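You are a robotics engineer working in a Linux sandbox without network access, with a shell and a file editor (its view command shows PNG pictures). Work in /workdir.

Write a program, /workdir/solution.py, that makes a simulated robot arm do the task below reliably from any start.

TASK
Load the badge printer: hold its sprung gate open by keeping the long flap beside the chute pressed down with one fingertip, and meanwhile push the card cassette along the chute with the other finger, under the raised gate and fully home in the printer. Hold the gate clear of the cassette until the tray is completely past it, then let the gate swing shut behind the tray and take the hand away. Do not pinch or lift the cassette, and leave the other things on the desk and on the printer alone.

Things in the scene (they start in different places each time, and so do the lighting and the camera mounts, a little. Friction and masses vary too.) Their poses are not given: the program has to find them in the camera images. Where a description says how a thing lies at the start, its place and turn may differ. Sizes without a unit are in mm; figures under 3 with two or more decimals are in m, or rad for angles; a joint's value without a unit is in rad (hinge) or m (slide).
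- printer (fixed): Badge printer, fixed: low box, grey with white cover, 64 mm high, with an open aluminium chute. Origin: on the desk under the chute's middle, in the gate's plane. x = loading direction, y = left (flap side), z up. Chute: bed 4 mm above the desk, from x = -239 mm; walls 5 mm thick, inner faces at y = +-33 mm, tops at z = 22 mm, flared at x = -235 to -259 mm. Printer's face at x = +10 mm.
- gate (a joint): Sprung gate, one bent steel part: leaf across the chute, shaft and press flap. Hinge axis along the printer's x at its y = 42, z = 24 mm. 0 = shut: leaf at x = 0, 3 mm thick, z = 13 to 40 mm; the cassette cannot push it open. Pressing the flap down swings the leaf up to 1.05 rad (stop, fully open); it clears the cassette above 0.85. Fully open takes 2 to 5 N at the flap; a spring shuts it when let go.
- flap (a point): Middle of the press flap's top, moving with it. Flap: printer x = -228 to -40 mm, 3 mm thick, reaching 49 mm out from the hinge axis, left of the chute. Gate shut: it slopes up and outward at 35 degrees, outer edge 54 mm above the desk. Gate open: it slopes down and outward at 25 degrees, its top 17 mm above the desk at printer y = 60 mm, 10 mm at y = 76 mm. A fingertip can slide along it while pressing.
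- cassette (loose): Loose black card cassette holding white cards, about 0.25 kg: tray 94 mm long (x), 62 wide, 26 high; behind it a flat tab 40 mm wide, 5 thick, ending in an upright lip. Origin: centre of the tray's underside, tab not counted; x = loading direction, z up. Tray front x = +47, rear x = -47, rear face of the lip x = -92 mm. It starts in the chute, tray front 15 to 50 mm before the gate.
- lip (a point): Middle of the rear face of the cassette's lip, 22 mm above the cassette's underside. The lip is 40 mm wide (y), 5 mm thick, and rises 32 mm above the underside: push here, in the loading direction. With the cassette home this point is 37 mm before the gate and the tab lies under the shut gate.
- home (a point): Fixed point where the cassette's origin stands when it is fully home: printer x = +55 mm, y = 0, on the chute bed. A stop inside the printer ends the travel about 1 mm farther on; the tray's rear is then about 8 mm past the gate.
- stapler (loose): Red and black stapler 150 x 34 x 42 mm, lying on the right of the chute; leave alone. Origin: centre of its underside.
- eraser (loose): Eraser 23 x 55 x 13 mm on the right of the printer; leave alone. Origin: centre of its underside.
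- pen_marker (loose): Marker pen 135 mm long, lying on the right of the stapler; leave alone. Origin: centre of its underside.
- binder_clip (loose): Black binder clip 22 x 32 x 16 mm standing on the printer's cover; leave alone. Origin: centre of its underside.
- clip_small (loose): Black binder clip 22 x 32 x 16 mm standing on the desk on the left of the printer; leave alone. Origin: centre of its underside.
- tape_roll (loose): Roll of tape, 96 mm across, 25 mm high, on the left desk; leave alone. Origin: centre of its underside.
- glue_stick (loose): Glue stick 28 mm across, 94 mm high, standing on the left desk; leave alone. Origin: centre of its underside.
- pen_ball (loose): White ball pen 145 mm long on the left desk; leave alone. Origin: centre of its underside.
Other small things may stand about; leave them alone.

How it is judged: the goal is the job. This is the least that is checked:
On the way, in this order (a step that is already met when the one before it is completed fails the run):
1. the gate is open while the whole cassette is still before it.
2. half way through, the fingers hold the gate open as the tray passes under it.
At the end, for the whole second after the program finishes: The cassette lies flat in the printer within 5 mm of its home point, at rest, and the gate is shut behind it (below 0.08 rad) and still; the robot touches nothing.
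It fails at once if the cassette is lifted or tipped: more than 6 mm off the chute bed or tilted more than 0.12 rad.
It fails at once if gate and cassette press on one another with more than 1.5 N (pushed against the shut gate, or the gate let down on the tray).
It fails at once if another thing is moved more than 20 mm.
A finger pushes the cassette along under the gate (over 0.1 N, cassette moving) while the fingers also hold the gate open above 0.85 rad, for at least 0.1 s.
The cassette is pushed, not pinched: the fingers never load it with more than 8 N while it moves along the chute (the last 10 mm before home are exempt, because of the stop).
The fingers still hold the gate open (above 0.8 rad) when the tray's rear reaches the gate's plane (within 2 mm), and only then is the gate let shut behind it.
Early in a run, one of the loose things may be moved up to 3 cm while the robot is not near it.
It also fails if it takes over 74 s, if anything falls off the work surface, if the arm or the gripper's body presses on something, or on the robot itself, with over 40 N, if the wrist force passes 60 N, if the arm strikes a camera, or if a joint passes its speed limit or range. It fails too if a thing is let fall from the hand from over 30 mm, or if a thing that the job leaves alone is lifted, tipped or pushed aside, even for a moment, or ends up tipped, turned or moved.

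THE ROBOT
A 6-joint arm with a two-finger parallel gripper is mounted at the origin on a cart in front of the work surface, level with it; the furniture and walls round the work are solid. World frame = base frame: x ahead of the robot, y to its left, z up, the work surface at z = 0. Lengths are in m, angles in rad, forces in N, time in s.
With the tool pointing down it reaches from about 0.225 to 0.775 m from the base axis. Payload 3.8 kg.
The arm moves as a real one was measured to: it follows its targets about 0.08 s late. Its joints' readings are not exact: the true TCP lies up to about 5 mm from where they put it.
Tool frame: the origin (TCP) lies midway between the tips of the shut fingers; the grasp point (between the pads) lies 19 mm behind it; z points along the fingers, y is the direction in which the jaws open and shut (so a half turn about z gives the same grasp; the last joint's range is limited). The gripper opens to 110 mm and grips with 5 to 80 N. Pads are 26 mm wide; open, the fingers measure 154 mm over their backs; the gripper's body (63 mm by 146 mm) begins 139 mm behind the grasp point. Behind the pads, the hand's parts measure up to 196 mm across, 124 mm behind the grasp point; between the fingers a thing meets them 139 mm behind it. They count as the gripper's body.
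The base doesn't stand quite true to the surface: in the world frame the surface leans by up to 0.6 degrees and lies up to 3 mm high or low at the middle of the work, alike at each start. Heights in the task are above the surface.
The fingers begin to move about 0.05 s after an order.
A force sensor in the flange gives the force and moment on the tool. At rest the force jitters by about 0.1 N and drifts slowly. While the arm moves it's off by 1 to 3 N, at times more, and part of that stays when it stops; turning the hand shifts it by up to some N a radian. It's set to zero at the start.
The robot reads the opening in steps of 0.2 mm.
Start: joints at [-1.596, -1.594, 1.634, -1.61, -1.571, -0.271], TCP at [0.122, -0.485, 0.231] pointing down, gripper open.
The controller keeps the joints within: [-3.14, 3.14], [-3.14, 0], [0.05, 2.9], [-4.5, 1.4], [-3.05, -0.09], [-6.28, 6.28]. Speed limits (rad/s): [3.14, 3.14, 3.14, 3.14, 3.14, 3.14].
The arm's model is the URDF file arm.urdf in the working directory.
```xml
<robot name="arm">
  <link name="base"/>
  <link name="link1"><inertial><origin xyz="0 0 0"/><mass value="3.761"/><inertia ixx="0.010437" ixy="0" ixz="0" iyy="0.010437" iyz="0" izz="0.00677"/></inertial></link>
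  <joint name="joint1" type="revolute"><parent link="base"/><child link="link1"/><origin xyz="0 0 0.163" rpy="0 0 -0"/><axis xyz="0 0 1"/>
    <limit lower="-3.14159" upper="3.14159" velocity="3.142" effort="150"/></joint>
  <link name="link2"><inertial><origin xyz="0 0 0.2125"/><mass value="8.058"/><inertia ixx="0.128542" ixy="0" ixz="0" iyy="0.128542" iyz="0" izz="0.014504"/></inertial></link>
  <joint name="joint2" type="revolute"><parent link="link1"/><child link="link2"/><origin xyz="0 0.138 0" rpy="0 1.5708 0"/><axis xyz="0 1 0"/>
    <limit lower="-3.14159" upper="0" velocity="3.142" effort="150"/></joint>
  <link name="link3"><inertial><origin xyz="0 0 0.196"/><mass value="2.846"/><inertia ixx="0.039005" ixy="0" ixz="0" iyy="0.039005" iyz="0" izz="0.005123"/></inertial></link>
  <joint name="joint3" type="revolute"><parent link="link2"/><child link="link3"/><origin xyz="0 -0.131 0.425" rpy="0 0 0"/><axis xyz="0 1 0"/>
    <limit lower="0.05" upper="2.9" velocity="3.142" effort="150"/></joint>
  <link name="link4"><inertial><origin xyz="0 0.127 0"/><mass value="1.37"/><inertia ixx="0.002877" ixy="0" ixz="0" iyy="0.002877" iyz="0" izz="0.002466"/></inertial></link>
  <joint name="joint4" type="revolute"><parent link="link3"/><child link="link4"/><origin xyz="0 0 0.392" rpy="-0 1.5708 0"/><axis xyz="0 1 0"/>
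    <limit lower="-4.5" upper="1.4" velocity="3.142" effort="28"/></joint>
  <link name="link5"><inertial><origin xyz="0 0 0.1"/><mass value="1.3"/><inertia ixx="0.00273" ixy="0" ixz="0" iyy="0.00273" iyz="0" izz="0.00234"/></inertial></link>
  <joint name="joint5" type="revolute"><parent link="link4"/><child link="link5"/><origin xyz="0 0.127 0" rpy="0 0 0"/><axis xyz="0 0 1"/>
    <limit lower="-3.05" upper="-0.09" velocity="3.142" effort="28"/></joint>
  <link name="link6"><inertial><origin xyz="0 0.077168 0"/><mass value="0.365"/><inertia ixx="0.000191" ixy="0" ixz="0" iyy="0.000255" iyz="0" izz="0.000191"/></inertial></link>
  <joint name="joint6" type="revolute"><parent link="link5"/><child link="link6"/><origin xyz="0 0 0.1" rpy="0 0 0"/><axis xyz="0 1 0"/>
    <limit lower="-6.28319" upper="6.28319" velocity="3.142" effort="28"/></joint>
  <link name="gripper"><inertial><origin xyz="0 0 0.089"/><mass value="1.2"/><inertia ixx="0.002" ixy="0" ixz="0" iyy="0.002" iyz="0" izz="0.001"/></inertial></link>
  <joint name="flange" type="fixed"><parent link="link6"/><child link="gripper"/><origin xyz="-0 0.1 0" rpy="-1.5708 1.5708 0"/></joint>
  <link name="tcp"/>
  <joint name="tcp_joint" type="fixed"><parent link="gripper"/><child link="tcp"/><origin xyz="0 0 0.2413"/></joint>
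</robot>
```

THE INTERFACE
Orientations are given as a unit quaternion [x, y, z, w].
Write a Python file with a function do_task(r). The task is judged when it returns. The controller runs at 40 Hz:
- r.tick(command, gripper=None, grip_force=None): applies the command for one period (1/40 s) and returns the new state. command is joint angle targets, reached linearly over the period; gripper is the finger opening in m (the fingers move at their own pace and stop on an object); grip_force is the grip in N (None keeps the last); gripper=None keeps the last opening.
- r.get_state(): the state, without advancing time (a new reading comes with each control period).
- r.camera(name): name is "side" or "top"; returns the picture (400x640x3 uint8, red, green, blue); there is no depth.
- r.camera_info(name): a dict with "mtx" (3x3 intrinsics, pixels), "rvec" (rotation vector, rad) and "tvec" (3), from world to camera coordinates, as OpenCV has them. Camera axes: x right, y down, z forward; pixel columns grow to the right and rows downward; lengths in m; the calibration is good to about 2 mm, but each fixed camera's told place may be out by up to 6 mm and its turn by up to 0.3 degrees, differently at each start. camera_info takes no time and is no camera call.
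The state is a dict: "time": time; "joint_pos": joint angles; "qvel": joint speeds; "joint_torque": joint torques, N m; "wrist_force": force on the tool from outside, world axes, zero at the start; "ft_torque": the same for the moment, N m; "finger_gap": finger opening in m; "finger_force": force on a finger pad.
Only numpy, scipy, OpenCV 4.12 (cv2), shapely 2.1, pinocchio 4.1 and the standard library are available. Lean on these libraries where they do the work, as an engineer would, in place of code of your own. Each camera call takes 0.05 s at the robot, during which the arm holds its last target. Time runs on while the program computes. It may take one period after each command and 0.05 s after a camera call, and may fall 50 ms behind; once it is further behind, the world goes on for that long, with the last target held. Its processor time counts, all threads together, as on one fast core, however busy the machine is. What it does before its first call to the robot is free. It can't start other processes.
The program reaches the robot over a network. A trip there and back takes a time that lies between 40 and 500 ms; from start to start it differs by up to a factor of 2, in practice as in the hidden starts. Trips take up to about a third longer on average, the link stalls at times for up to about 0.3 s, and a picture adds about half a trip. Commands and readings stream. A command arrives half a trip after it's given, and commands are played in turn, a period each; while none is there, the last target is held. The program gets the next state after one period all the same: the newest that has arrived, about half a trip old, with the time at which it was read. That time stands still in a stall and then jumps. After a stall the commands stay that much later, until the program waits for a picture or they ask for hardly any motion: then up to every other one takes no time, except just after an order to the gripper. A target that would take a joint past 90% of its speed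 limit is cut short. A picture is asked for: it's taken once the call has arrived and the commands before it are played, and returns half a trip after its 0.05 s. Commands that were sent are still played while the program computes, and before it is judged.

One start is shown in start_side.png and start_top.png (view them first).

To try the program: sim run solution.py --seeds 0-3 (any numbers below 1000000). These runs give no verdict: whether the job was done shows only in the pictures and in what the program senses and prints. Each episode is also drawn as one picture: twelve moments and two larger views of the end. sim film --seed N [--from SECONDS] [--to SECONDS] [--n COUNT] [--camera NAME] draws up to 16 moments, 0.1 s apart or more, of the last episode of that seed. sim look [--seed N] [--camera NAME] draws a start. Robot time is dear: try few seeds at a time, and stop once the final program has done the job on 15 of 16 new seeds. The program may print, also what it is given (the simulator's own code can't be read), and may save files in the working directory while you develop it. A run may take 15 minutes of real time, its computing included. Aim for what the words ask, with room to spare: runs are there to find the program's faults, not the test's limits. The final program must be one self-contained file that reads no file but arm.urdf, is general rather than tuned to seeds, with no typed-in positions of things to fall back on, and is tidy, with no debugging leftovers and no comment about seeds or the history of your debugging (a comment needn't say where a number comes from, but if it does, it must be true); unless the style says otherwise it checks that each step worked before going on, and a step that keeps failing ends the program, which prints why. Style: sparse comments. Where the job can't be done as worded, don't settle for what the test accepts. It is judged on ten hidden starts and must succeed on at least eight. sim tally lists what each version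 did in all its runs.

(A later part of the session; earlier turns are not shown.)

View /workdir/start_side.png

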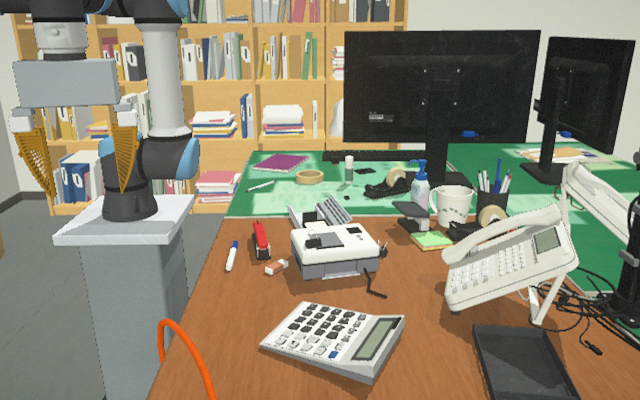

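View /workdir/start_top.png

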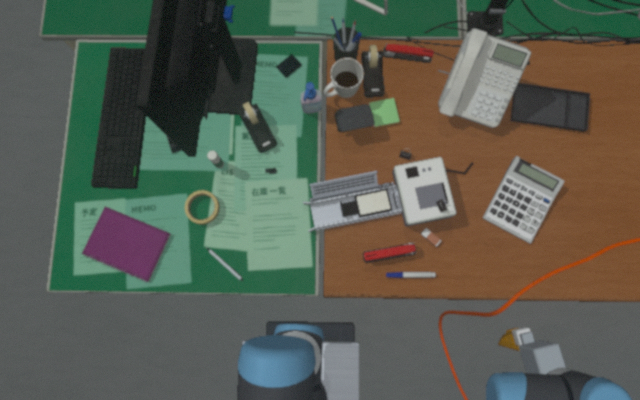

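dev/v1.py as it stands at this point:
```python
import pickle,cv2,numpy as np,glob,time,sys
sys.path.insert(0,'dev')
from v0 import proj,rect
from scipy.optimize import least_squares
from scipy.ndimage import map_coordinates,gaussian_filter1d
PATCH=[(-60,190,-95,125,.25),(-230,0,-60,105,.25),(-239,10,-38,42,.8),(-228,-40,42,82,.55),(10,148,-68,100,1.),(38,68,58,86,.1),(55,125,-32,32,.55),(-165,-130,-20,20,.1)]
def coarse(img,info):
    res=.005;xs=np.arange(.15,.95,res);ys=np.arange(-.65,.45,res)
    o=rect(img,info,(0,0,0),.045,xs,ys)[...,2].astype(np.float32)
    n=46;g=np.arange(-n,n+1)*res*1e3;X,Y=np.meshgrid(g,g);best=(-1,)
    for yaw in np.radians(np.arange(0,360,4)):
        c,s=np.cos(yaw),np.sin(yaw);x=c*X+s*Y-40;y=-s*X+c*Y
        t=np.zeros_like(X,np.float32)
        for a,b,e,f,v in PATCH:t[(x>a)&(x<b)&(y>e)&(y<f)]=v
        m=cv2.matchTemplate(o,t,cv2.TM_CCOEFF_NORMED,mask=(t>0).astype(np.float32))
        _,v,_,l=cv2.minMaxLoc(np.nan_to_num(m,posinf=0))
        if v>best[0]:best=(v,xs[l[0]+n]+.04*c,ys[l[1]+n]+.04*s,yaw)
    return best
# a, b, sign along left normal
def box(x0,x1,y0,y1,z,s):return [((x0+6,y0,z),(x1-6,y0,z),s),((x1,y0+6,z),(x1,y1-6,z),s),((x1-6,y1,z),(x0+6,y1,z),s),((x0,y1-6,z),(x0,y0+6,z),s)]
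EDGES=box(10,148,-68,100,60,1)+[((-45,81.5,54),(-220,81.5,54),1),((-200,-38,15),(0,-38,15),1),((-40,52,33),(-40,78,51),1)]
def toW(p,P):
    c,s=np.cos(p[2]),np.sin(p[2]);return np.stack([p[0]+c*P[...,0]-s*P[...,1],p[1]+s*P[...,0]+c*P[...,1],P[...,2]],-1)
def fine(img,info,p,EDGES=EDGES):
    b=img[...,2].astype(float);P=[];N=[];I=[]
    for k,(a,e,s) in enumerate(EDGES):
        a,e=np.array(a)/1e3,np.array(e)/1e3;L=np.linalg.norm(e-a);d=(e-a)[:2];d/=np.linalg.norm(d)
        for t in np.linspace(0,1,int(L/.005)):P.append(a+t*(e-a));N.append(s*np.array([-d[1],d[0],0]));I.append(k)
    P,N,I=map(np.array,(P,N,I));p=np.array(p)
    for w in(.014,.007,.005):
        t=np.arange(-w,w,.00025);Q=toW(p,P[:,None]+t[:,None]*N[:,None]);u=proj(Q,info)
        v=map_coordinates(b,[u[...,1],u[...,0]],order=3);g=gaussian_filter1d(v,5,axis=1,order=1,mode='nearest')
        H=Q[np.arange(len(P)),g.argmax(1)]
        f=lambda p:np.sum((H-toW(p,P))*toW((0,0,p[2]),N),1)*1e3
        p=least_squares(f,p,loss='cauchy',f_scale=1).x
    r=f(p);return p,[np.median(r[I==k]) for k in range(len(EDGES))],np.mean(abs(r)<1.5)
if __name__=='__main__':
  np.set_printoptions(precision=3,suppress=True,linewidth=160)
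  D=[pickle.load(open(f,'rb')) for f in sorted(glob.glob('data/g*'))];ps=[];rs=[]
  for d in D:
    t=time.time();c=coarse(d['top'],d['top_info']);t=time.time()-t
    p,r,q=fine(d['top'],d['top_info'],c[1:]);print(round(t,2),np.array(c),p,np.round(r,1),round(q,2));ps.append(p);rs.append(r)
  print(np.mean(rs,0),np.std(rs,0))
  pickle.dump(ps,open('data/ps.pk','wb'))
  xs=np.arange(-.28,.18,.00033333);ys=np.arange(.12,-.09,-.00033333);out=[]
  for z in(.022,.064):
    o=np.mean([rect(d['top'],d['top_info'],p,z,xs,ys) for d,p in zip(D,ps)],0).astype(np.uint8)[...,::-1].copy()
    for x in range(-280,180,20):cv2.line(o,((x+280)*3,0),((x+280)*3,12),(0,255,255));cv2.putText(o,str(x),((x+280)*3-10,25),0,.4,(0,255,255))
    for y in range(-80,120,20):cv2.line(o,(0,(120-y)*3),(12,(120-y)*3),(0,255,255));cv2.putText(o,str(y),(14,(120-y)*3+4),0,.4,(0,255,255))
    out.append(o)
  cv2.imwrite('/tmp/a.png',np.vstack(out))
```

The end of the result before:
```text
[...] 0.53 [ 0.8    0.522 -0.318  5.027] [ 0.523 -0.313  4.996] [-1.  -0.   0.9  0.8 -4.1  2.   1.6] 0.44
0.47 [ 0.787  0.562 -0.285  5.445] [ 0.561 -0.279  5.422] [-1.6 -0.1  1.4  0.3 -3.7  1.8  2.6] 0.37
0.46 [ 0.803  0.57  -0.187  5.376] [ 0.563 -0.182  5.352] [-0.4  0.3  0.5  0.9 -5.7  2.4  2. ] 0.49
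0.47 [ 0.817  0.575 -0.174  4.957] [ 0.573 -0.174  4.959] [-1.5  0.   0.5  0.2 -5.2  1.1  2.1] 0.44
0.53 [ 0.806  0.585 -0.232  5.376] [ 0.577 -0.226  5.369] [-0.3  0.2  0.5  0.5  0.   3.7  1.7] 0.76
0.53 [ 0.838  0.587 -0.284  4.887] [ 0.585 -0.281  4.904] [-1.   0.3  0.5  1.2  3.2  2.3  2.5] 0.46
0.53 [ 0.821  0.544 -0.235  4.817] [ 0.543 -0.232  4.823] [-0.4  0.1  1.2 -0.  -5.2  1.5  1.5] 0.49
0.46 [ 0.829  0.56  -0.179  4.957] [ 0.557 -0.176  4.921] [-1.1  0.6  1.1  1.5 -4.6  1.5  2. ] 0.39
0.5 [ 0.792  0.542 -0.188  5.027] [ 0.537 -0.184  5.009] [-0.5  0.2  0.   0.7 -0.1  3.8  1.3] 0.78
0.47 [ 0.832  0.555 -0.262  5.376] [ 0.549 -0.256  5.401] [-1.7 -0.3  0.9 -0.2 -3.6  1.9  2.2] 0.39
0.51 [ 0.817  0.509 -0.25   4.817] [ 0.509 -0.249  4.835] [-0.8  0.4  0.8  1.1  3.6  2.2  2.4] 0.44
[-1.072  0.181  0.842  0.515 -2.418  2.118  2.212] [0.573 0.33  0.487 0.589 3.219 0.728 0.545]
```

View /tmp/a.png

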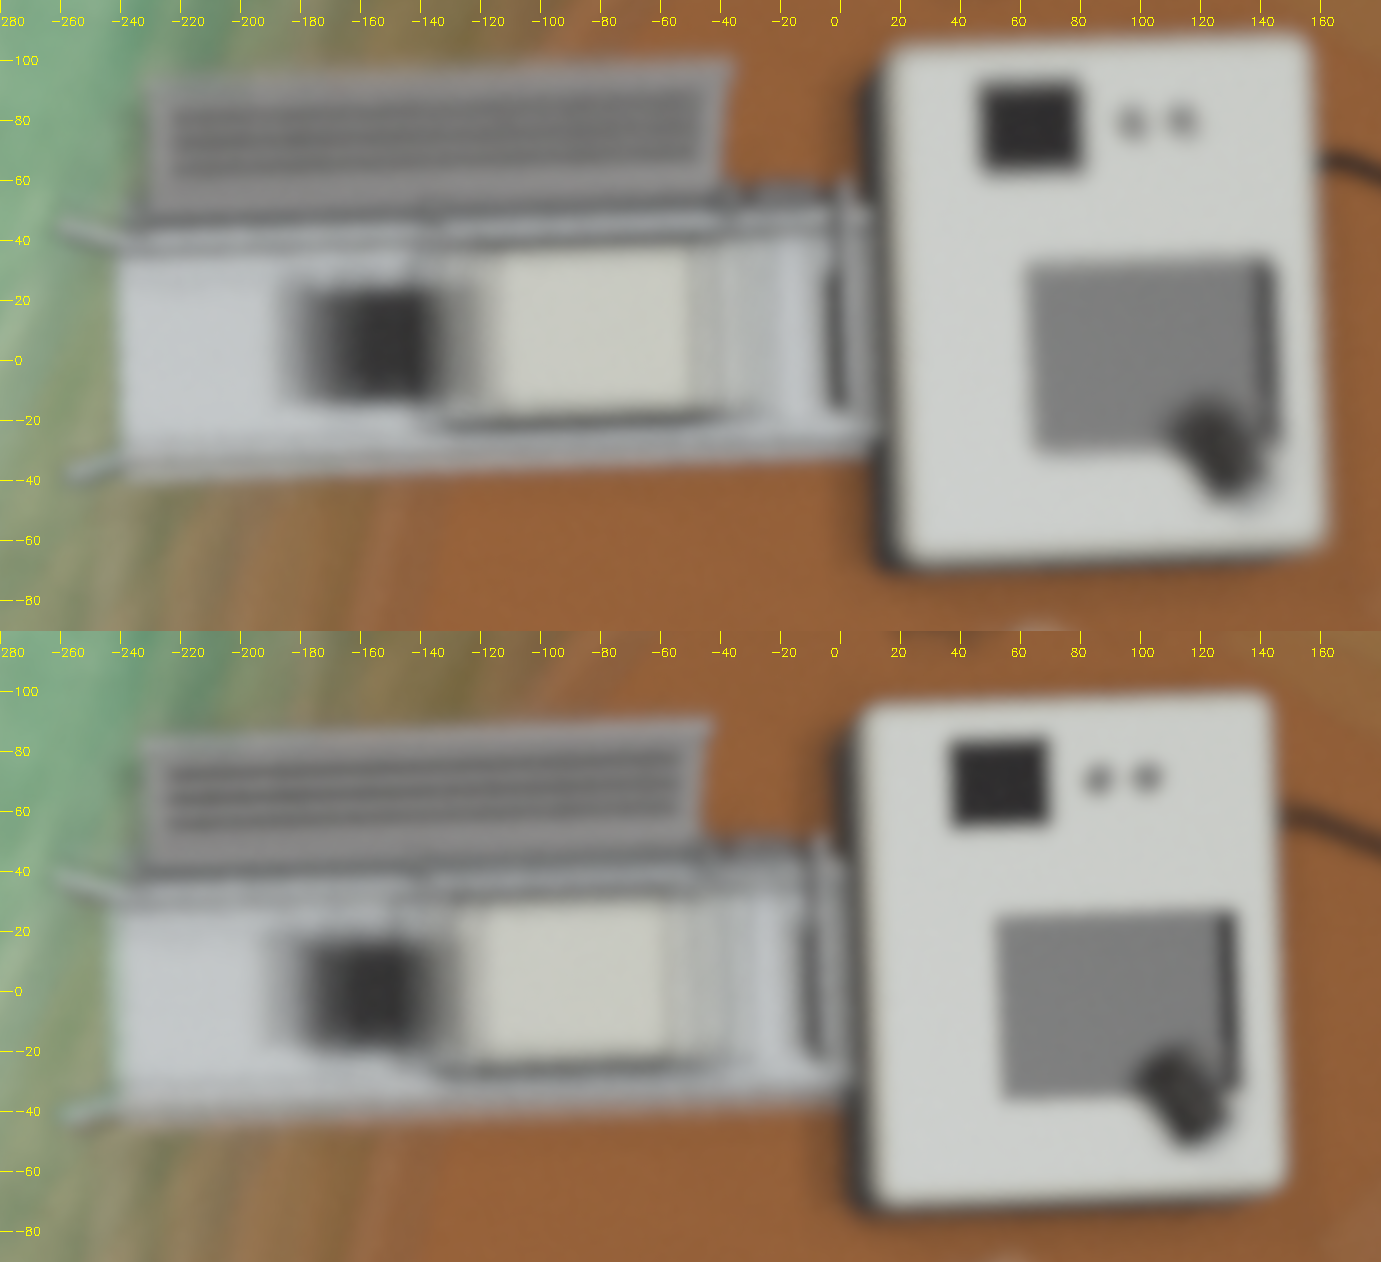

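```bash
cd /workdir; python - <<'E'
s=open('dev/v1.py').read()
s=s.replace("box(10,148,-68,100,60,1)","box(11,149,-74,94,61,1)+box(40,73,48,78,64,-1)").replace("((-200,-38,15),(0,-38,15),1)","((-200,-38,4),(0,-38,4),1)").replace("(10,148,-68,100,1.),(38,68,58,86,.1),(55,125,-32,32,.55)","(10,150,-75,95,1.),(40,73,48,78,.1),(55,135,-42,20,.55)")
open('dev/v1.py','w').write(s)
E
OMP_NUM_THREADS=1 python dev/v1.py
```

View /tmp/a.png

```text
0.48 [ 0.827  0.589 -0.28   4.817] [ 0.586 -0.276  4.824] [-1.2 -0.1  0.4  0.3 -2.4 -1.3  0.6  0.5 -4.1  0.4  0.8] 0.63
0.45 [ 0.849  0.545 -0.252  5.096] [ 0.543 -0.248  5.029] [-2.  -1.3  1.2 -0.2 -1.  -1.7 -1.4  0.7 -1.3  1.2  0.1] 0.48
0.43 [ 0.831  0.56  -0.295  5.236] [ 0.557 -0.293  5.227] [-0.5 -0.2  0.5  0.2 -2.  -1.3  0.6  1.  -4.4  0.4  0.2] 0.69
0.44 [ 0.79   0.574 -0.178  5.515] [ 0.573 -0.173  5.479] [-0.3  0.3  0.8  1.2 -2.  -1.8 -0.3  1.  -4.5  0.3  0.2] 0.64
0.5 [ 0.836  0.55  -0.239  4.957] [ 0.551 -0.233  4.93 ] [-0.6  0.5  1.3  1.  -2.2 -1.8  0.1  0.8 -4.1  0.4 -0.5] 0.64
0.57 [ 0.831  0.527 -0.313  5.027] [ 0.527 -0.311  5.012] [-0.8  0.2  0.8  0.7 -2.3 -2.   0.3  1.  -4.1  0.3 -0.3] 0.66
0.58 [ 0.835  0.567 -0.28   5.445] [ 0.563 -0.275  5.442] [-1.1 -0.3  0.8  0.5 -1.6 -1.8  0.2  1.3 -3.6  0.3  0.6] 0.61
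0.59 [ 0.829  0.57  -0.182  5.376] [ 0.566 -0.178  5.366] [-0.5  0.2  1.   1.  -2.5 -1.2  0.3  0.7 -4.7  0.4 -0. ] 0.71
0.59 [ 0.819  0.577 -0.173  5.027] [ 0.577 -0.171  4.975] [-1.2 -0.2  0.5 -0.  -2.1 -1.7  0.7  1.2 -4.6  0.3  0.1] 0.71
0.59 [ 0.842  0.585 -0.227  5.376] [ 0.583 -0.219  5.337] [-1.2 -0.1  1.2  0.6 -1.2 -2.3 -0.7  1.6 -2.5  0.7  0.7] 0.51
0.58 [ 0.867  0.59  -0.284  4.957] [ 0.589 -0.278  4.916] [-1.1  0.2  0.6  1.3 -2.3 -2.   0.8  0.7 -3.8  0.2  0.2] 0.61
0.57 [ 0.822  0.547 -0.234  4.887] [ 0.547 -0.23   4.837] [-0.   0.2  0.8  0.2 -1.9 -1.7 -0.4  0.2 -4.6  0.3 -0.3] 0.64
0.59 [ 0.827  0.565 -0.179  4.957] [ 0.561 -0.174  4.935] [-0.5  0.3  0.8  1.3 -1.8 -2.   0.2  1.3 -4.1  0.1 -0.3] 0.6
0.58 [ 0.815  0.547 -0.183  5.027] [ 0.544 -0.18   4.996] [-1.   0.2  0.5  0.8 -2.  -2.   1.   1.2 -4.7  0.4  0.6] 0.67
0.59 [ 0.851  0.557 -0.255  5.445] [ 0.551 -0.253  5.42 ] [-1.1 -0.3  0.9 -0.2 -2.2 -1.3  0.2  0.8 -4.   0.4  0.1] 0.65
0.58 [ 0.825  0.517 -0.249  4.887] [ 0.514 -0.247  4.848] [-0.8  0.1  0.8  1.  -1.7 -2.1  0.7  1.6 -4.   0.3  0.8] 0.61
[-0.867 -0.014  0.798  0.611 -1.946 -1.755  0.196  0.991 -3.934  0.398  0.187] [0.459 0.397 0.266 0.497 0.397 0.32  0.595 0.361 0.85  0.235 0.405]
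```

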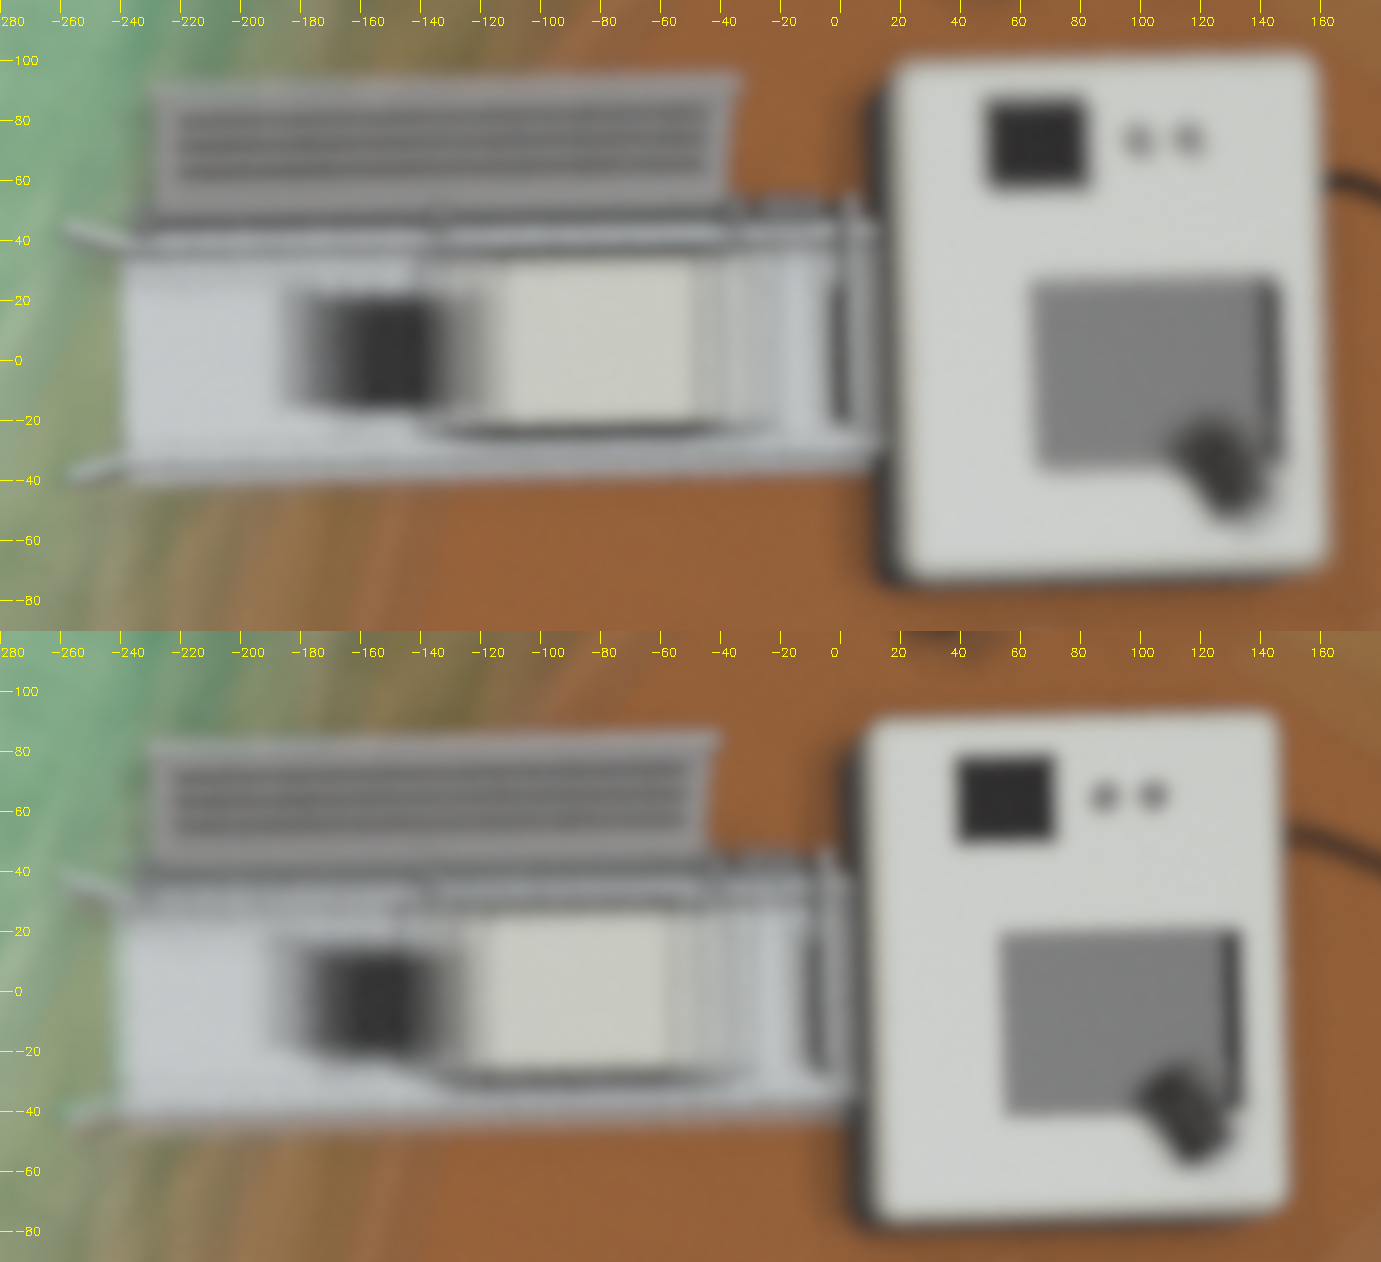

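```bash
cd /workdir; cat > dev/v2.py <<'E'
import sys;sys.path.insert(0,'dev')
from v1 import *
np.set_printoptions(precision=2,suppress=True,linewidth=160)
D=[pickle.load(open(f,'rb')) for f in sorted(glob.glob('data/g*'))];ps=pickle.load(open('data/ps.pk','rb'))
E=box(11,149,-79,89,61,1)+box(40,72,45,75,64,-1)+[((-45,82,54),(-200,82,54),1),((-200,-38,4),(0,-38,4),1),((-40,52,33),(-40,78,51),1)]
E=[[np.array(a,float),np.array(b,float),s] for a,b,s in E]
for it in range(12):
    rs=[]
    for k,d in enumerate(D):
        ps[k],r,q=fine(d['top'],d['top_info'],ps[k],E);rs.append(r+[q])
    m=np.median(rs,0);print(m,np.std(rs,0)[-4:])
    for k,e in enumerate(E):
        if k in(8,10):continue
        dd=(e[1]-e[0])[:2];dd/=np.linalg.norm(dd);n=e[2]*np.array([-dd[1],dd[0],0]);e[0]+=1.3*n*m[k];e[1]+=1.3*n*m[k]
for e in E:print(e)
print(np.array(rs))
pickle.dump(ps,open('data/ps.pk','wb'))
xs=np.arange(-.28,.18,.00033333);ys=np.arange(.12,-.09,-.00033333);out=[]
for z in(.022,.064):
    o=np.mean([rect(d['top'],d['top_info'],p,z,xs,ys) for d,p in zip(D,ps)],0).astype(np.uint8)[...,::-1].copy()
    for x in range(-280,180,20):cv2.line(o,((x+280)*3,0),((x+280)*3,12),(0,255,255));cv2.putText(o,str(x),((x+280)*3-10,25),0,.4,(0,255,255))
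    for y in range(-80,120,20):cv2.line(o,(0,(120-y)*3),(12,(120-y)*3),(0,255,255));cv2.putText(o,str(y),(14,(120-y)*3+4),0,.4,(0,255,255))
    for y in (-38,0,38):o[(120-y)*3,::4]=(0,0,255)
    out.append(o)
cv2.imwrite('/tmp/a.png',np.vstack(out))
E
OMP_NUM_THREADS=1 python dev/v2.py
```

View /tmp/a.png

```text
[ 0.07  0.28 -0.    0.36 -1.48  0.09 -0.51  0.16 -3.94 -0.32 -0.92  0.81] [0.94 0.28 0.41 0.04]
[-0.05 -0.02 -0.   -0.13  0.51 -0.25  0.23  0.02 -3.83 -0.29 -0.85  0.83] [0.94 0.36 0.44 0.04]
[-0.02  0.03  0.13  0.01 -0.05 -0.01 -0.26  0.26 -3.69 -0.27 -0.73  0.83] [0.97 0.37 0.41 0.05]
[-0.15  0.01  0.02  0.03  0.13 -0.02 -0.01  0.01 -3.63 -0.2  -0.61  0.83] [0.97 0.39 0.41 0.05]
[-0.02 -0.01  0.24 -0.    0.14 -0.02 -0.14 -0.   -3.45 -0.19 -0.6   0.83] [0.96 0.43 0.42 0.06]
[-0.26 -0.    0.01 -0.    0.15 -0.02 -0.14 -0.   -3.43 -0.15 -0.59  0.82] [1.01 0.45 0.45 0.06]
[-0.02 -0.    0.25  0.01  0.15 -0.01 -0.15  0.01 -3.28 -0.16 -0.6   0.83] [0.98 0.48 0.47 0.06]
[-0.25 -0.    0.01  0.01  0.14 -0.02 -0.14 -0.03 -3.19 -0.2  -0.69  0.83] [1.02 0.56 0.45 0.06]
[-0.12  0.    0.25  0.01  0.14 -0.   -0.14 -0.01 -3.16 -0.15 -0.64  0.83] [0.95 0.61 0.45 0.06]
[-0.12  0.    0.13  0.    0.18  0.11 -0.19 -0.02 -3.15 -0.21 -0.73  0.83] [1.03 0.59 0.44 0.06]
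[-0.12  0.01  0.24 -0.    0.15 -0.03 -0.13 -0.01 -2.94 -0.27 -0.74  0.83] [1.02 0.66 0.41 0.06]
[-0.25 -0.01  0.02  0.01  0.25 -0.02 -0.19 -0.02 -2.69 -0.27 -0.71  0.83] [0.96 0.71 0.44 0.06]
[array([ 17.  , -80.73,  61.  ]), array([143.  , -80.73,  61.  ]), 1]
[array([148.64, -73.  ,  61.  ]), array([148.64,  83.  ,  61.  ]), 1]
[array([143.  ,  87.31,  61.  ]), array([17.  , 87.31, 61.  ]), 1]
[array([11.39, 83.  , 61.  ]), array([ 11.39, -73.  ,  61.  ]), 1]
[array([46.  , 44.47, 64.  ]), array([66.  , 44.47, 64.  ]), -1]
[array([71.74, 51.  , 64.  ]), array([71.74, 69.  , 64.  ]), -1]
[array([66.  , 72.69, 64.  ]), array([46.  , 72.69, 64.  ]), -1]
[array([39.54, 69.  , 64.  ]), array([39.54, 51.  , 64.  ]), -1]
[array([-45.,  82.,  54.]), array([-200.,   82.,   54.]), 1]
[array([-200.  ,  -41.49,    4.  ]), array([  0.  , -41.49,   4.  ]), 1]
[array([-40.,  52.,  33.]), array([-40.,  78.,  51.]), 1]
[[-1.24 -0.02 -0.27 -0.26 -0.49  0.25 -0.01 -0.25 -2.93 -0.3  -0.24  0.75]
 [-1.22 -1.27  0.22 -0.97  0.72 -0.21 -1.47 -0.04  0.68  1.83 -0.54  0.62]
 [-0.26 -0.25 -0.   -0.5   0.25  0.25 -0.01  0.5  -3.2  -0.28 -0.75  0.83]
 [ 0.23  0.48  0.27  0.51  0.26  0.03 -1.01 -0.03 -2.26 -0.24 -0.65  0.9 ]
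 [ 0.01  0.24  0.25  0.25 -0.12 -0.   -0.5  -0.25 -2.72 -0.28 -1.37  0.83]
 [ 0.03 -0.01  0.23  0.02 -0.01 -0.01 -0.49  0.02 -2.69 -0.09 -1.48  0.83]
 [-0.5  -0.02 -0.24 -0.22  0.52 -0.03 -0.02  0.52 -2.64 -0.32 -0.6   0.82]
 [-0.01  0.26  0.26  0.23 -0.36 -0.02 -0.14 -0.23 -2.98 -0.27 -1.11  0.84]
 [-0.76 -0.29 -0.26 -0.76  0.13 -0.46  0.   -0.02 -2.61 -0.4  -0.66  0.83]
 [ 0.05 -0.01  0.44  0.2   0.58 -1.03 -0.83  0.78 -0.68  1.92 -0.84  0.73]
 [-0.73  0.26 -0.    0.49 -0.37 -0.27  0.12 -0.24 -2.71 -0.04 -0.61  0.83]
 [ 0.43 -0.13  0.04 -0.44  0.35  0.54 -0.98 -0.21 -3.11 -0.36 -1.76  0.77]
 [ 0.01  0.22 -0.    0.52  0.25 -0.48 -0.25 -0.02 -2.47 -0.28 -1.14  0.81]
 [-0.5   0.02 -0.24  0.23  0.26 -0.53  0.37  0.28 -2.7  -0.19 -0.22  0.86]
 [-0.5  -0.28 -0.25 -0.74 -0.24  0.25 -0.39 -0.25 -2.68 -0.31 -1.    0.83]
 [-0.25  0.01  0.25  0.    0.38 -0.02 -0.01  0.77 -2.72 -0.04 -0.23  0.84]]
```

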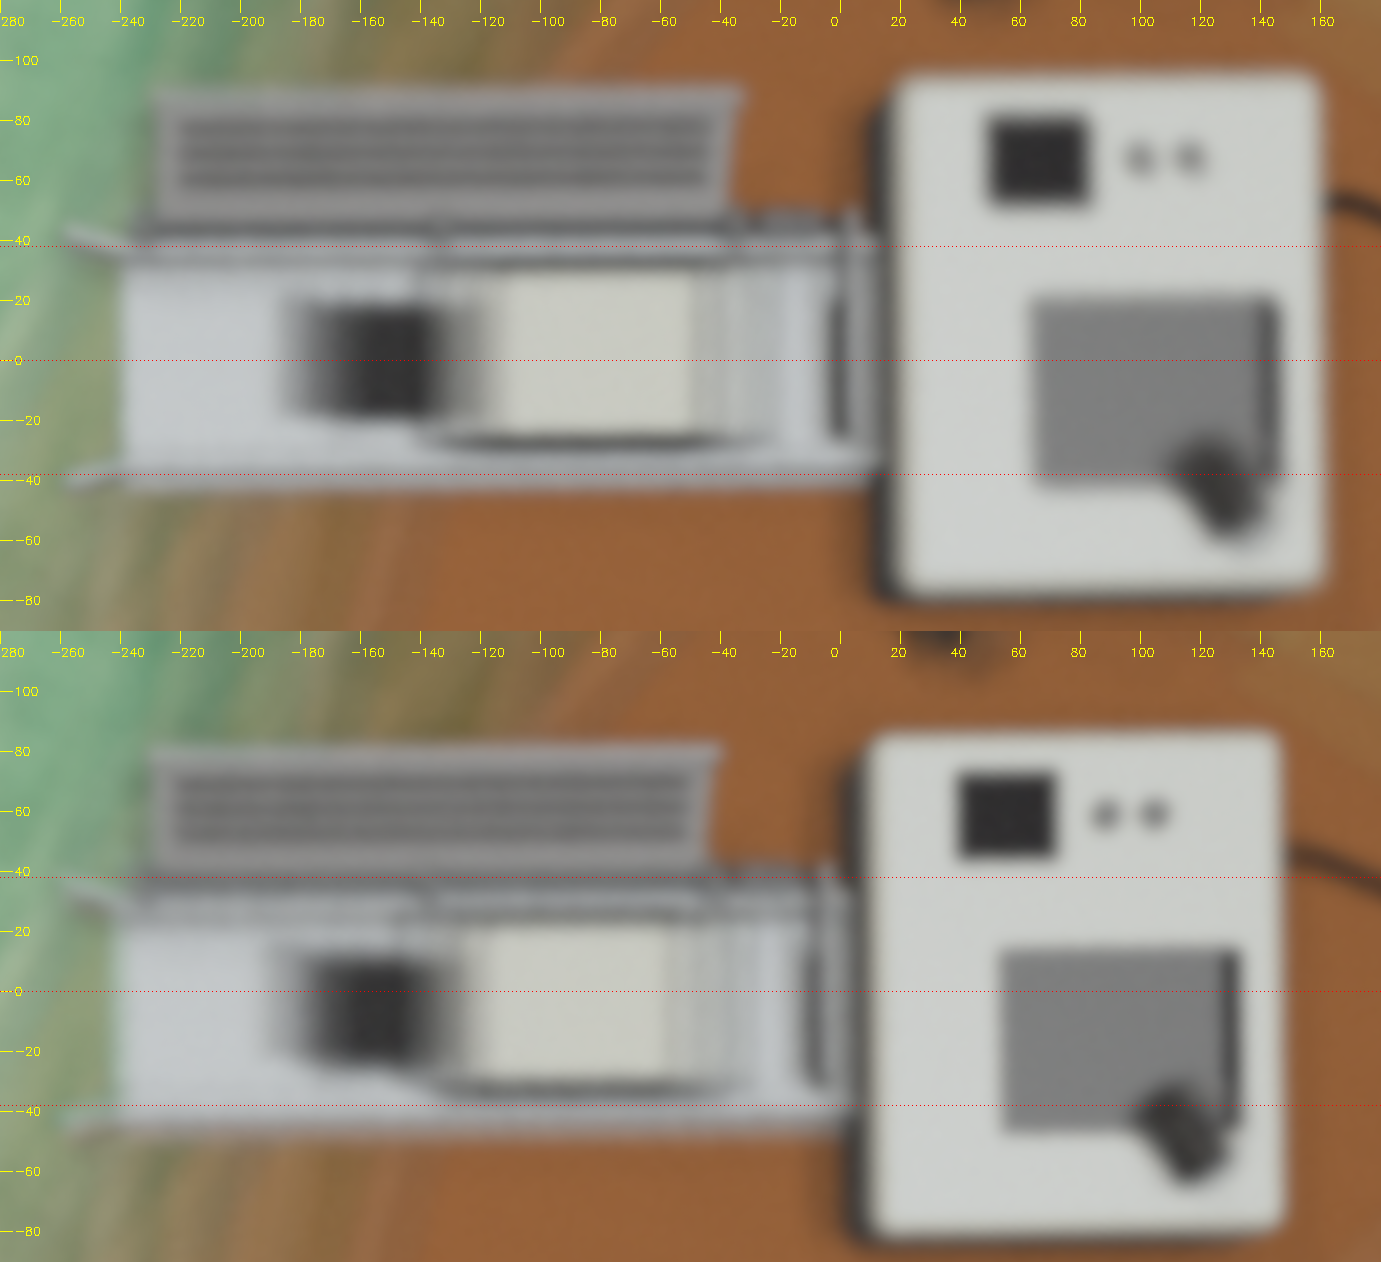

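```bash
cd /workdir; cat > dev/v3.py <<'E'
import sys;sys.path.insert(0,'dev')
from v1 import *
np.set_printoptions(precision=2,suppress=True,linewidth=160)
D=[pickle.load(open(f,'rb')) for f in sorted(glob.glob('data/g*'))];ps=np.array(pickle.load(open('data/ps.pk','rb')))
E=box(11.4,148.6,-80.7,87.3,61,1)+box(39.5,71.7,44.5,72.7,64,-1)+[((-45,84.7,54),(-200,84.7,54),1),((-200,-41.5,4),(0,-41.5,4),1),((-40,56,34),(-40,78,50),1),((60,14.5,64),(120,14.5,64),1),((54,-40,64),(54,8,64),1),((-239,25,4),(-239,-25,4),1)]
P=[];N=[];I=[]
for k,(a,e,s) in enumerate(E):
    a,e=np.array(a)/1e3,np.array(e)/1e3;L=np.linalg.norm(e-a);d=(e-a)[:2];d/=np.linalg.norm(d)
    for t in np.linspace(0,1,int(L/.004)):P.append(a+t*(e-a));N.append(s*np.array([-d[1],d[0],0]));I.append(k)
P,N,I=map(np.array,(P,N,I));off=np.zeros(len(E))
for it in range(3):
    H=[]
    for d,p in zip(D,ps):
        t=np.arange(-.005,.005,.0001);Q=toW(p,(P+N*off[I,None]/1e3)[:,None]+t[:,None]*N[:,None]);u=proj(Q,d['top_info'])
        v=map_coordinates(d['top'][...,2].astype(float),[u[...,1],u[...,0]],order=3);g=gaussian_filter1d(v,8,axis=1,order=1,mode='nearest')
        H.append(Q[np.arange(len(P)),g.argmax(1)])
    def f(x):
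        o=x[48:];return np.concatenate([np.sum((h-toW(p,P))*toW((0,0,p[2]),N),1)*1e3-o[I] for h,p in zip(H,x[:48].reshape(-1,3))]+[[100*(o[8]-2.5),100*o[10]]])
    x=least_squares(f,np.r_[ps.ravel(),off],loss='soft_l1',f_scale=.5,x_scale='jac').x;ps=x[:48].reshape(-1,3);off=x[48:]
r=f(x)[:-2].reshape(16,-1)
for k,e in enumerate(E):
    n=N[I==k][0];rr=r[:,I==k];print(np.array(e[0])+n*off[k],n,np.median(rr,1).std().round(2),np.median(abs(rr)).round(2),'slope',np.polyfit(np.arange(rr.shape[1])*4,np.median(rr,0),1)[0].round(4))
pickle.dump(list(ps),open('data/ps2.pk','wb'))
xs=np.arange(-.28,.18,.00033333);ys=np.arange(.12,-.09,-.00033333);out=[]
for z in(.022,.064):
    o=np.mean([rect(d['top'],d['top_info'],p,z,xs,ys) for d,p in zip(D,ps)],0).astype(np.uint8)[...,::-1].copy()
    for x in range(-280,180,20):cv2.line(o,((x+280)*3,0),((x+280)*3,12),(0,255,255));cv2.putText(o,str(x),((x+280)*3-10,25),0,.4,(0,255,255))
    for y in (-38,0,38):o[(120-y)*3,::4]=(0,0,255)
    out.append(o)
cv2.imwrite('/tmp/a.png',np.vstack(out))
E
python dev/v3.py
```

View /tmp/a.png

```text
[ 17.4  -85.08  61.  ] [-0.  1.  0.] 0.38 0.41 slope 0.0035
[146.6 -74.7  61. ] [-1.  0.  0.] 0.32 0.4 slope 0.0005
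[142.6   83.01  61.  ] [-0. -1.  0.] 0.25 0.31 slope -0.001
[ 9.04 81.3  61.  ] [1. 0. 0.] 0.46 0.59 slope 0.0003
[45.5  40.55 64.  ] [ 0. -1. -0.] 0.25 0.21 slope -0.0029
[70.1 50.5 64. ] [ 1. -0. -0.] 0.28 0.31 slope 0.0379
[65.7  68.44 64.  ] [ 0.  1. -0.] 0.35 0.39 slope 0.0144
[37.79 66.7  64.  ] [-1. -0. -0.] 0.36 0.3 slope -0.0451
[-45.   82.2  54. ] [-0. -1.  0.] 0.27 0.3 slope 0.0016
[-200.    -44.34    4.  ] [-0.  1.  0.] 0.92 0.31 slope -0.002
[-40.  56.  34.] [-1.  0.  0.] 0.47 0.52 slope -0.0556
[60.   10.28 64.  ] [-0.  1.  0.] 0.28 0.37 slope 0.0046
[ 50.81 -40.    64.  ] [-1.  0.  0.] 0.54 0.5 slope 0.0069
[-240.74   25.      4.  ] [1. 0. 0.] 1.1 0.89 slope -0.0009
```

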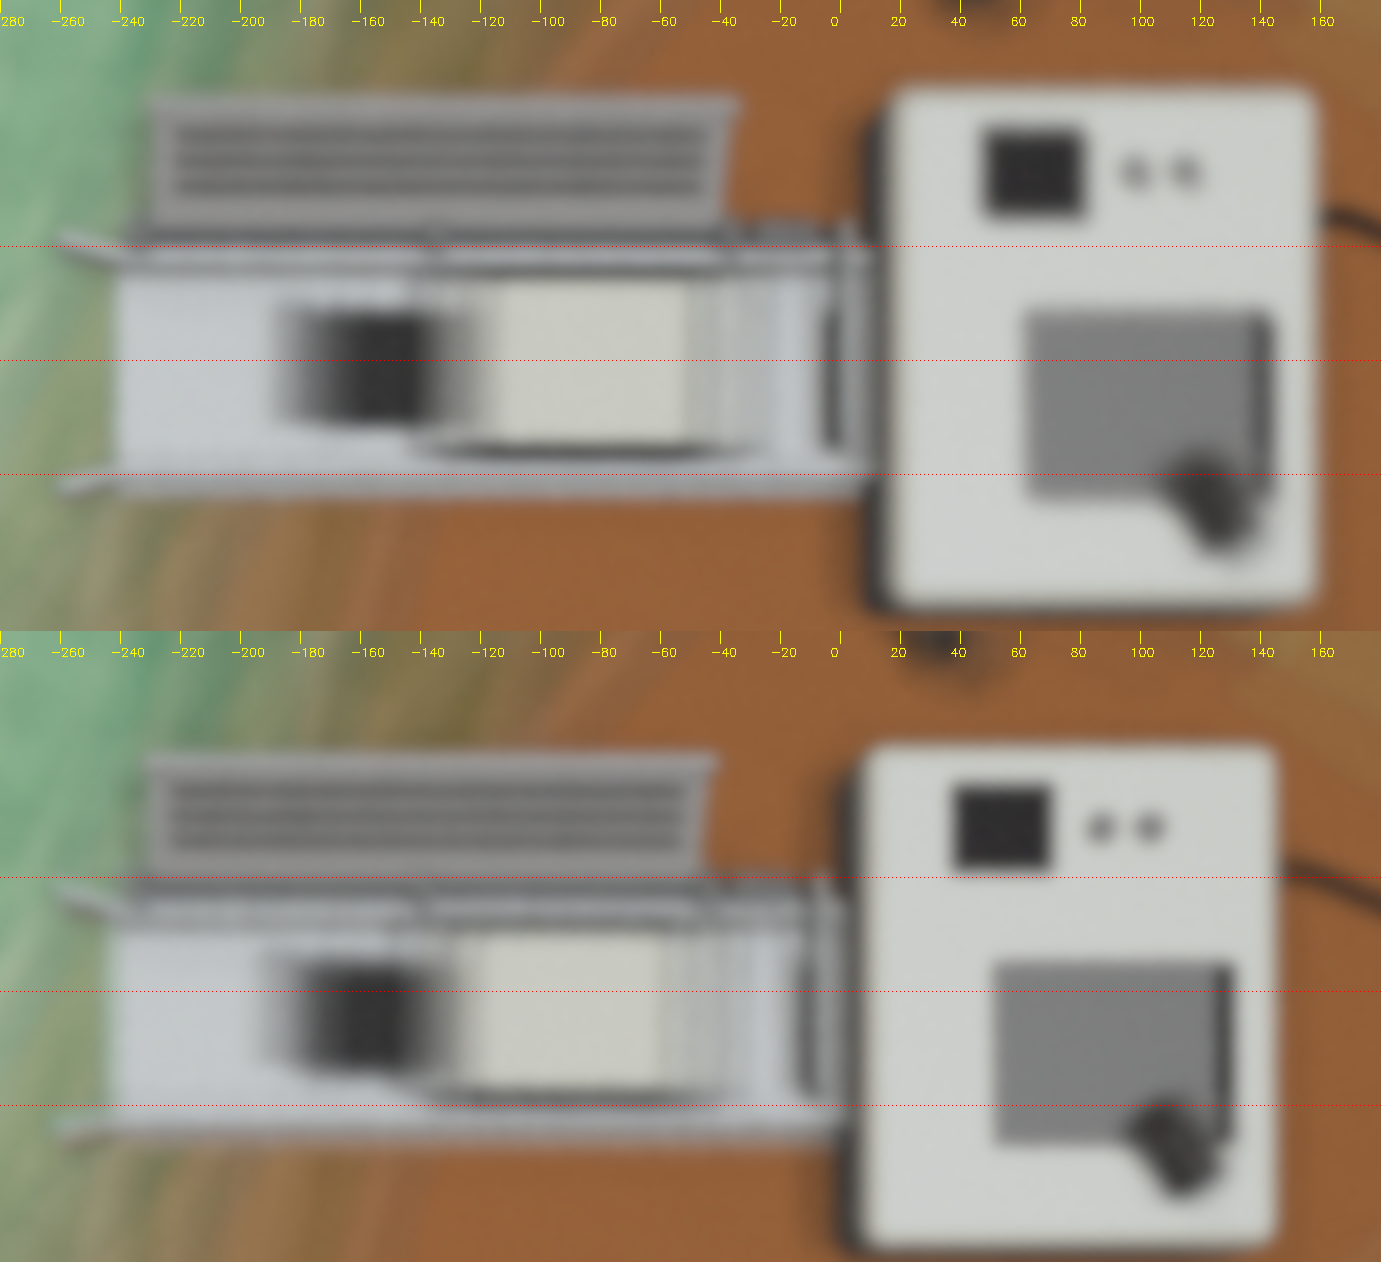

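```bash
cd /workdir; cat > dev/base.py <<'E'
import cv2
import numpy as np
import pinocchio as pin
from scipy.ndimage import gaussian_filter1d, map_coordinates
from scipy.optimize import least_squares

cv2.setNumThreads(1)
DT = 1 / 40
PATCHES = [(-60, 190, -105, 115, 0.25), (-230, 0, -60, 105, 0.25), (-239, 10, -42, 42, 0.8),
           (-228, -40, 42, 80, 0.55), (10, 148, -84, 84, 1.0), (39, 71, 42, 70, 0.1),
           (52, 132, -50, 11, 0.55), (-165, -130, -20, 20, 0.1)]
EDGES = [((16, -84, 61), (142, -84, 61)), ((148, -78, 61), (148, 78, 61)),
         ((142, 84, 61), (16, 84, 61)), ((10.3, 78, 61), (10.3, -78, 61)),
         ((65, 41.5, 64), (45, 41.5, 64)), ((71.4, 64, 64), (71.4, 47, 64)),
         ((45, 69.5, 64), (65, 69.5, 64)), ((39, 47, 64), (39, 64, 64)),
         ((60, 11.3, 64), (120, 11.3, 64)), ((52, -40, 64), (52, 5, 64)),
         ((-45, 83.2, 54), (-200, 83.2, 54)), ((-200, -43.3, 4), (0, -43.3, 4)),
         ((-38.7, 56, 34), (-38.7, 78, 50))]
def rot_z(a):
    return pin.rpy.rpyToMatrix(0.0, 0.0, float(a))
def to_world(pose, points):
    return np.asarray(points, float) @ rot_z(pose[2]).T + [pose[0], pose[1], 0]
def sample(image, info, points):
    cam = points / 1000 @ cv2.Rodrigues(np.asarray(info["rvec"]))[0].T + info["tvec"]
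    px = cam @ np.asarray(info["mtx"]).T
    return map_coordinates(image, [px[..., 1] / px[..., 2], px[..., 0] / px[..., 2]], order=3, mode="nearest")
def grid(xs, ys, z):
    x, y = np.meshgrid(xs, ys)
    return np.stack([x, y, np.full(x.shape, z)], -1).astype(float)
def search_printer(image, info):
    step, half, middle = 5, 46, np.array([-40, 0, 0])
    area = grid(np.arange(0, 1050, step), np.arange(-750, 600, step), 45)
    view = sample(image, info, area).astype(np.float32)
    span = np.arange(-half, half + 1) * step
    cells = grid(span, span, 0)
    best = (-1, None)
    for yaw in np.radians(np.arange(0, 360, 4)):
        x, y, _ = np.moveaxis(cells @ rot_z(yaw) + middle, -1, 0)
        template = np.zeros(x.shape, np.float32)
        for x0, x1, y0, y1, shade in PATCHES:
            template[(x > x0) & (x < x1) & (y > y0) & (y < y1)] = shade
        scores = cv2.matchTemplate(view, template, cv2.TM_CCOEFF_NORMED, mask=np.sign(template))
        _, score, _, (col, row) = cv2.minMaxLoc(np.where(abs(scores) <= 1, scores, 0))
        if score > best[0]:
            origin = area[row + half, col + half] - rot_z(yaw) @ middle
            best = (score, np.array([origin[0], origin[1], yaw]))
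    return best
def fit_printer(image, info, pose):
    points, normals = [], []
    for a, b in np.array(EDGES, float):
        line = np.linspace(a, b, int(np.linalg.norm(b - a) / 4))
        normal = np.cross([0, 0, 1], b - a)
        points += list(line)
        normals += [normal / np.linalg.norm(normal)] * len(line)
    points, normals = np.array(points), np.array(normals)
    for reach in (12, 7, 4, 4):
        across = np.arange(-reach, reach, 0.2)
        scans = to_world(pose, points[:, None] + across[:, None] * normals[:, None])
        slope = gaussian_filter1d(sample(image, info, scans), 5, order=1, mode="nearest")
        hits = scans[np.arange(len(points)), slope.argmax(1)]
        fit = least_squares(lambda p: np.sum((hits - to_world(p, points)) * (normals @ rot_z(p[2]).T), 1),
                            pose, loss="soft_l1", f_scale=0.5, x_scale="jac")
        pose = fit.x
    return np.mean(abs(fit.fun) < 1.5), pose
def find_lip(image, info, pose):
    xs = np.arange(-236, 5, 0.5)
    profile = sample(image, info, to_world(pose, grid(xs, np.arange(-10, 11, 2), 33))).mean(0)
    n = 80
    dark = np.convolve(profile, np.ones(n) / n, "valid").argmin()
    slope = gaussian_filter1d(profile, 3, order=1)
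    lo = max(dark - 24, 0)
    return xs[lo + slope[lo:dark + 12].argmin()], profile[dark:dark + n].mean() / np.percentile(profile, 80)
E
cat > dev/t1.py <<'E'
import sys;sys.path.insert(0,'dev')
from base import *
import pickle,glob,time
np.set_printoptions(precision=2,suppress=True,linewidth=160)
ps=pickle.load(open('data/ps2.pk','rb'))
for f,p0 in zip(sorted(glob.glob('data/g*')),ps):
    d=pickle.load(open(f,'rb'));im=d['top'][...,2].astype(float);i=d['top_info'];t=time.time()
    s,p=search_printer(im,i);q,p=fit_printer(im,i,p);print(round(time.time()-t,2),round(s,2),round(q,2),p,(p-p0*[1e3,1e3,1])*[1,1,57.3],find_lip(im,i,p))
E
OMP_NUM_THREADS=1 python dev/t1.py
cat > dev/e1_tail.py <<'E'
import pickle,glob
class Arm:
    def __init__(s,r):
        s.r=r;s.m=pin.buildModelFromUrdf('arm.urdf');s.d=s.m.createData();s.f=s.m.getFrameId('tcp');s.s=r.get_state();s.q=np.array(s.s['joint_pos']);s.log=[];s.tag='';s.pics=[]
    def fk(s,q):
        pin.framesForwardKinematics(s.m,s.d,np.array(q));return s.d.oMf[s.f].copy()
    def ik(s,p):
        T=pin.SE3(s.R,to_world(s.pose,p)/1000);q=s.q.copy()
        for i in range(50):
            e=pin.log6(s.fk(q).actInv(T)).vector
            if np.linalg.norm(e)<1e-7:break
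            q+=np.linalg.solve(pin.computeFrameJacobian(s.m,s.d,q,s.f),e)*min(1,.3/np.linalg.norm(e))
        return q
    def tick(s,q,**k):
        s.q=q;s.s=s.r.tick(q,**k);Z=rot_z(s.pose[2]).T
        loc=lambda q:Z@(s.fk(q).translation*1000-[s.pose[0],s.pose[1],0])
        s.F=Z@s.s['wrist_force'];s.P=loc(s.s['joint_pos'])
        s.log.append(np.r_[s.s['time'],loc(q),s.P,s.F,Z@s.s['ft_torque'],s.s['finger_gap'],s.s['finger_force']])
    def wait(s,t,**k):
        for i in range(int(t*40)):s.tick(s.q,**k)
    def line(s,p,v,stop=None):
        p=np.array(p,float);a=s.p;n=max(1,int(np.linalg.norm(p-a)/v*40))
        for i in range(1,n+1):
            s.p=a+(p-a)*i/n;s.tick(s.ik(s.p))
            if stop and stop():return True
    def pic(s):s.pics.append((s.r.camera('side'),s.r.camera('top'),s.p.copy()))
def do_task(r):
    A=Arm(r);im=r.camera('top')[...,2].astype(float);i=r.camera_info('top')
    _,p=search_printer(im,i);_,p=fit_printer(im,i,p);lip,_=find_lip(im,i,p);print(p,lip)
    A.pose=p;A.R=rot_z(p[2])@np.diag([-1.,1,-1])
    if A.R[:,1]@A.fk(A.q).rotation[:,1]<0:A.R=A.R@np.diag([-1.,-1,1])
    x=lip-26;A.p=np.array([x,36,160.]);q1=A.ik(A.p);q0=A.q.copy();print(q1)
    for t in np.linspace(0,1,100):A.tick(q0+(q1-q0)*(3*t*t-2*t**3),gripper=.064,grip_force=40)
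    A.line([x,36,65],70);A.wait(.7);A.pic();F0=A.F.copy()
    A.line([x,36,28],10,lambda:A.F[2]-F0[2]>12)
    A.line([x,36,5],3,lambda:A.F[2]-F0[2]>10);A.wait(.6);A.pic()
    z=A.p[2]+2.5;A.line([x,36,z],3);A.wait(.6);F1=A.F.copy()
    A.line([-65,36,z],15,lambda:A.F[0]-F1[0]<-9);A.wait(.5);A.pic()
    A.line([-35,36,z],2.5,lambda:A.F[0]-F1[0]<-10);A.wait(.5);A.pic()
    A.line(A.p-[8,0,0],10);A.wait(.5);A.line(A.p+[0,0,45],15);A.line(A.p+[0,0,100],80);A.wait(.5);A.pic()
    A.p=np.array([x,36,160.])
    q1=A.q.copy()
    for t in np.linspace(0,1,100):A.tick(q1+(q0-q1)*(3*t*t-2*t**3))
    A.pic()
    pickle.dump((np.array(A.log),A.pics,p,i,r.camera_info('side')),open(f"data/e{len(glob.glob('data/e*'))}.pkl",'wb'))
E
cat dev/base.py dev/e1_tail.py > dev/e1.py; sim run dev/e1.py --seeds 0-0; python -c "import matplotlib"
```

```text
0.72 0.84 0.94 [ 593.73 -276.55    4.84] [-1.18  1.06  0.  ] (np.float64(-162.0), np.float64(0.2011822636816889))
0.69 0.87 0.86 [ 548.9  -247.76    5.07] [-1.55  0.76  0.11] (np.float64(-171.5), np.float64(0.20225955219726524))
0.73 0.81 0.99 [ 564.44 -290.05    5.24] [-1.48  0.49 -0.01] (np.float64(-189.0), np.float64(0.3341813459486079))
0.73 0.8 0.94 [ 579.27 -168.8     5.5 ] [-1.78  0.31 -0.02] (np.float64(-186.5), np.float64(0.20921388264025056))
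0.78 0.83 0.99 [ 558.43 -232.81    4.95] [-1.36  1.19 -0.02] (np.float64(-180.5), np.float64(0.2260516336035824))
0.71 0.83 1.0 [ 534.17 -309.64    5.03] [-1.4   0.91 -0.01] (np.float64(-191.0), np.float64(0.24988512952396588))
0.68 0.82 0.99 [ 568.75 -271.29    5.46] [-1.55  0.16  0.01] (np.float64(-191.5), np.float64(0.33774856877820086))
0.66 0.8 0.99 [ 572.88 -174.26    5.39] [-1.63  0.42  0.01] (np.float64(-161.0), np.float64(0.23919099225149767))
0.72 0.81 0.98 [ 584.64 -170.33    4.99] [-1.35  1.06 -0.02] (np.float64(-179.5), np.float64(0.25710600868195504))
0.7 0.84 0.96 [ 588.38 -216.75    5.37] [-1.61  0.4   0.01] (np.float64(-170.0), np.float64(0.2623700301888541))
0.79 0.85 0.98 [ 597.03 -277.79    4.94] [-1.31  1.12  0.02] (np.float64(-176.0), np.float64(0.2754316053157846))
0.8 0.83 0.96 [ 555.   -230.31    4.86] [-1.21  1.26 -0.01] (np.float64(-182.5), np.float64(0.1898615918442248))
0.77 0.81 0.96 [ 568.84 -172.95    4.96] [-1.36  1.19  0.  ] (np.float64(-177.5), np.float64(0.2570784880752607))
0.74 0.81 0.99 [ 551.66 -178.97    5.02] [-1.35  0.9  -0.01] (np.float64(-187.5), np.float64(0.31749534754656494))
0.95 0.88 0.99 [ 557.85 -248.41    5.44] [-1.58  0.26 -0.01] (np.float64(-169.5), np.float64(0.23143420771980266))
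0.88 0.84 0.99 [ 521.32 -247.03    4.87] [-1.24  1.25 -0.01] (np.float64(-171.0), np.float64(0.3761385842490691))
seed 0: ran (43.73 s, 0.46 s of it while the program computed)
  peaks (forces smoothed over 0.04 s; joint_speed as a share of its limit): {'wrist_N': 18.34, 'joint_speed': 0.26}
  printed:
    [ 593.73443006 -276.54785725    4.84256102] -162.0
    [-0.36142791 -1.30698003  1.49168572 -1.75550613 -1.57079806  1.0791927 ]
seed 0 drawn, picture: /workdir/pics/film_17_0.png
1 run
Traceback (most recent call last):
  File "<string>", line 1, in <module>
    import matplotlib
ModuleNotFoundError: No module named 'matplotlib'
```

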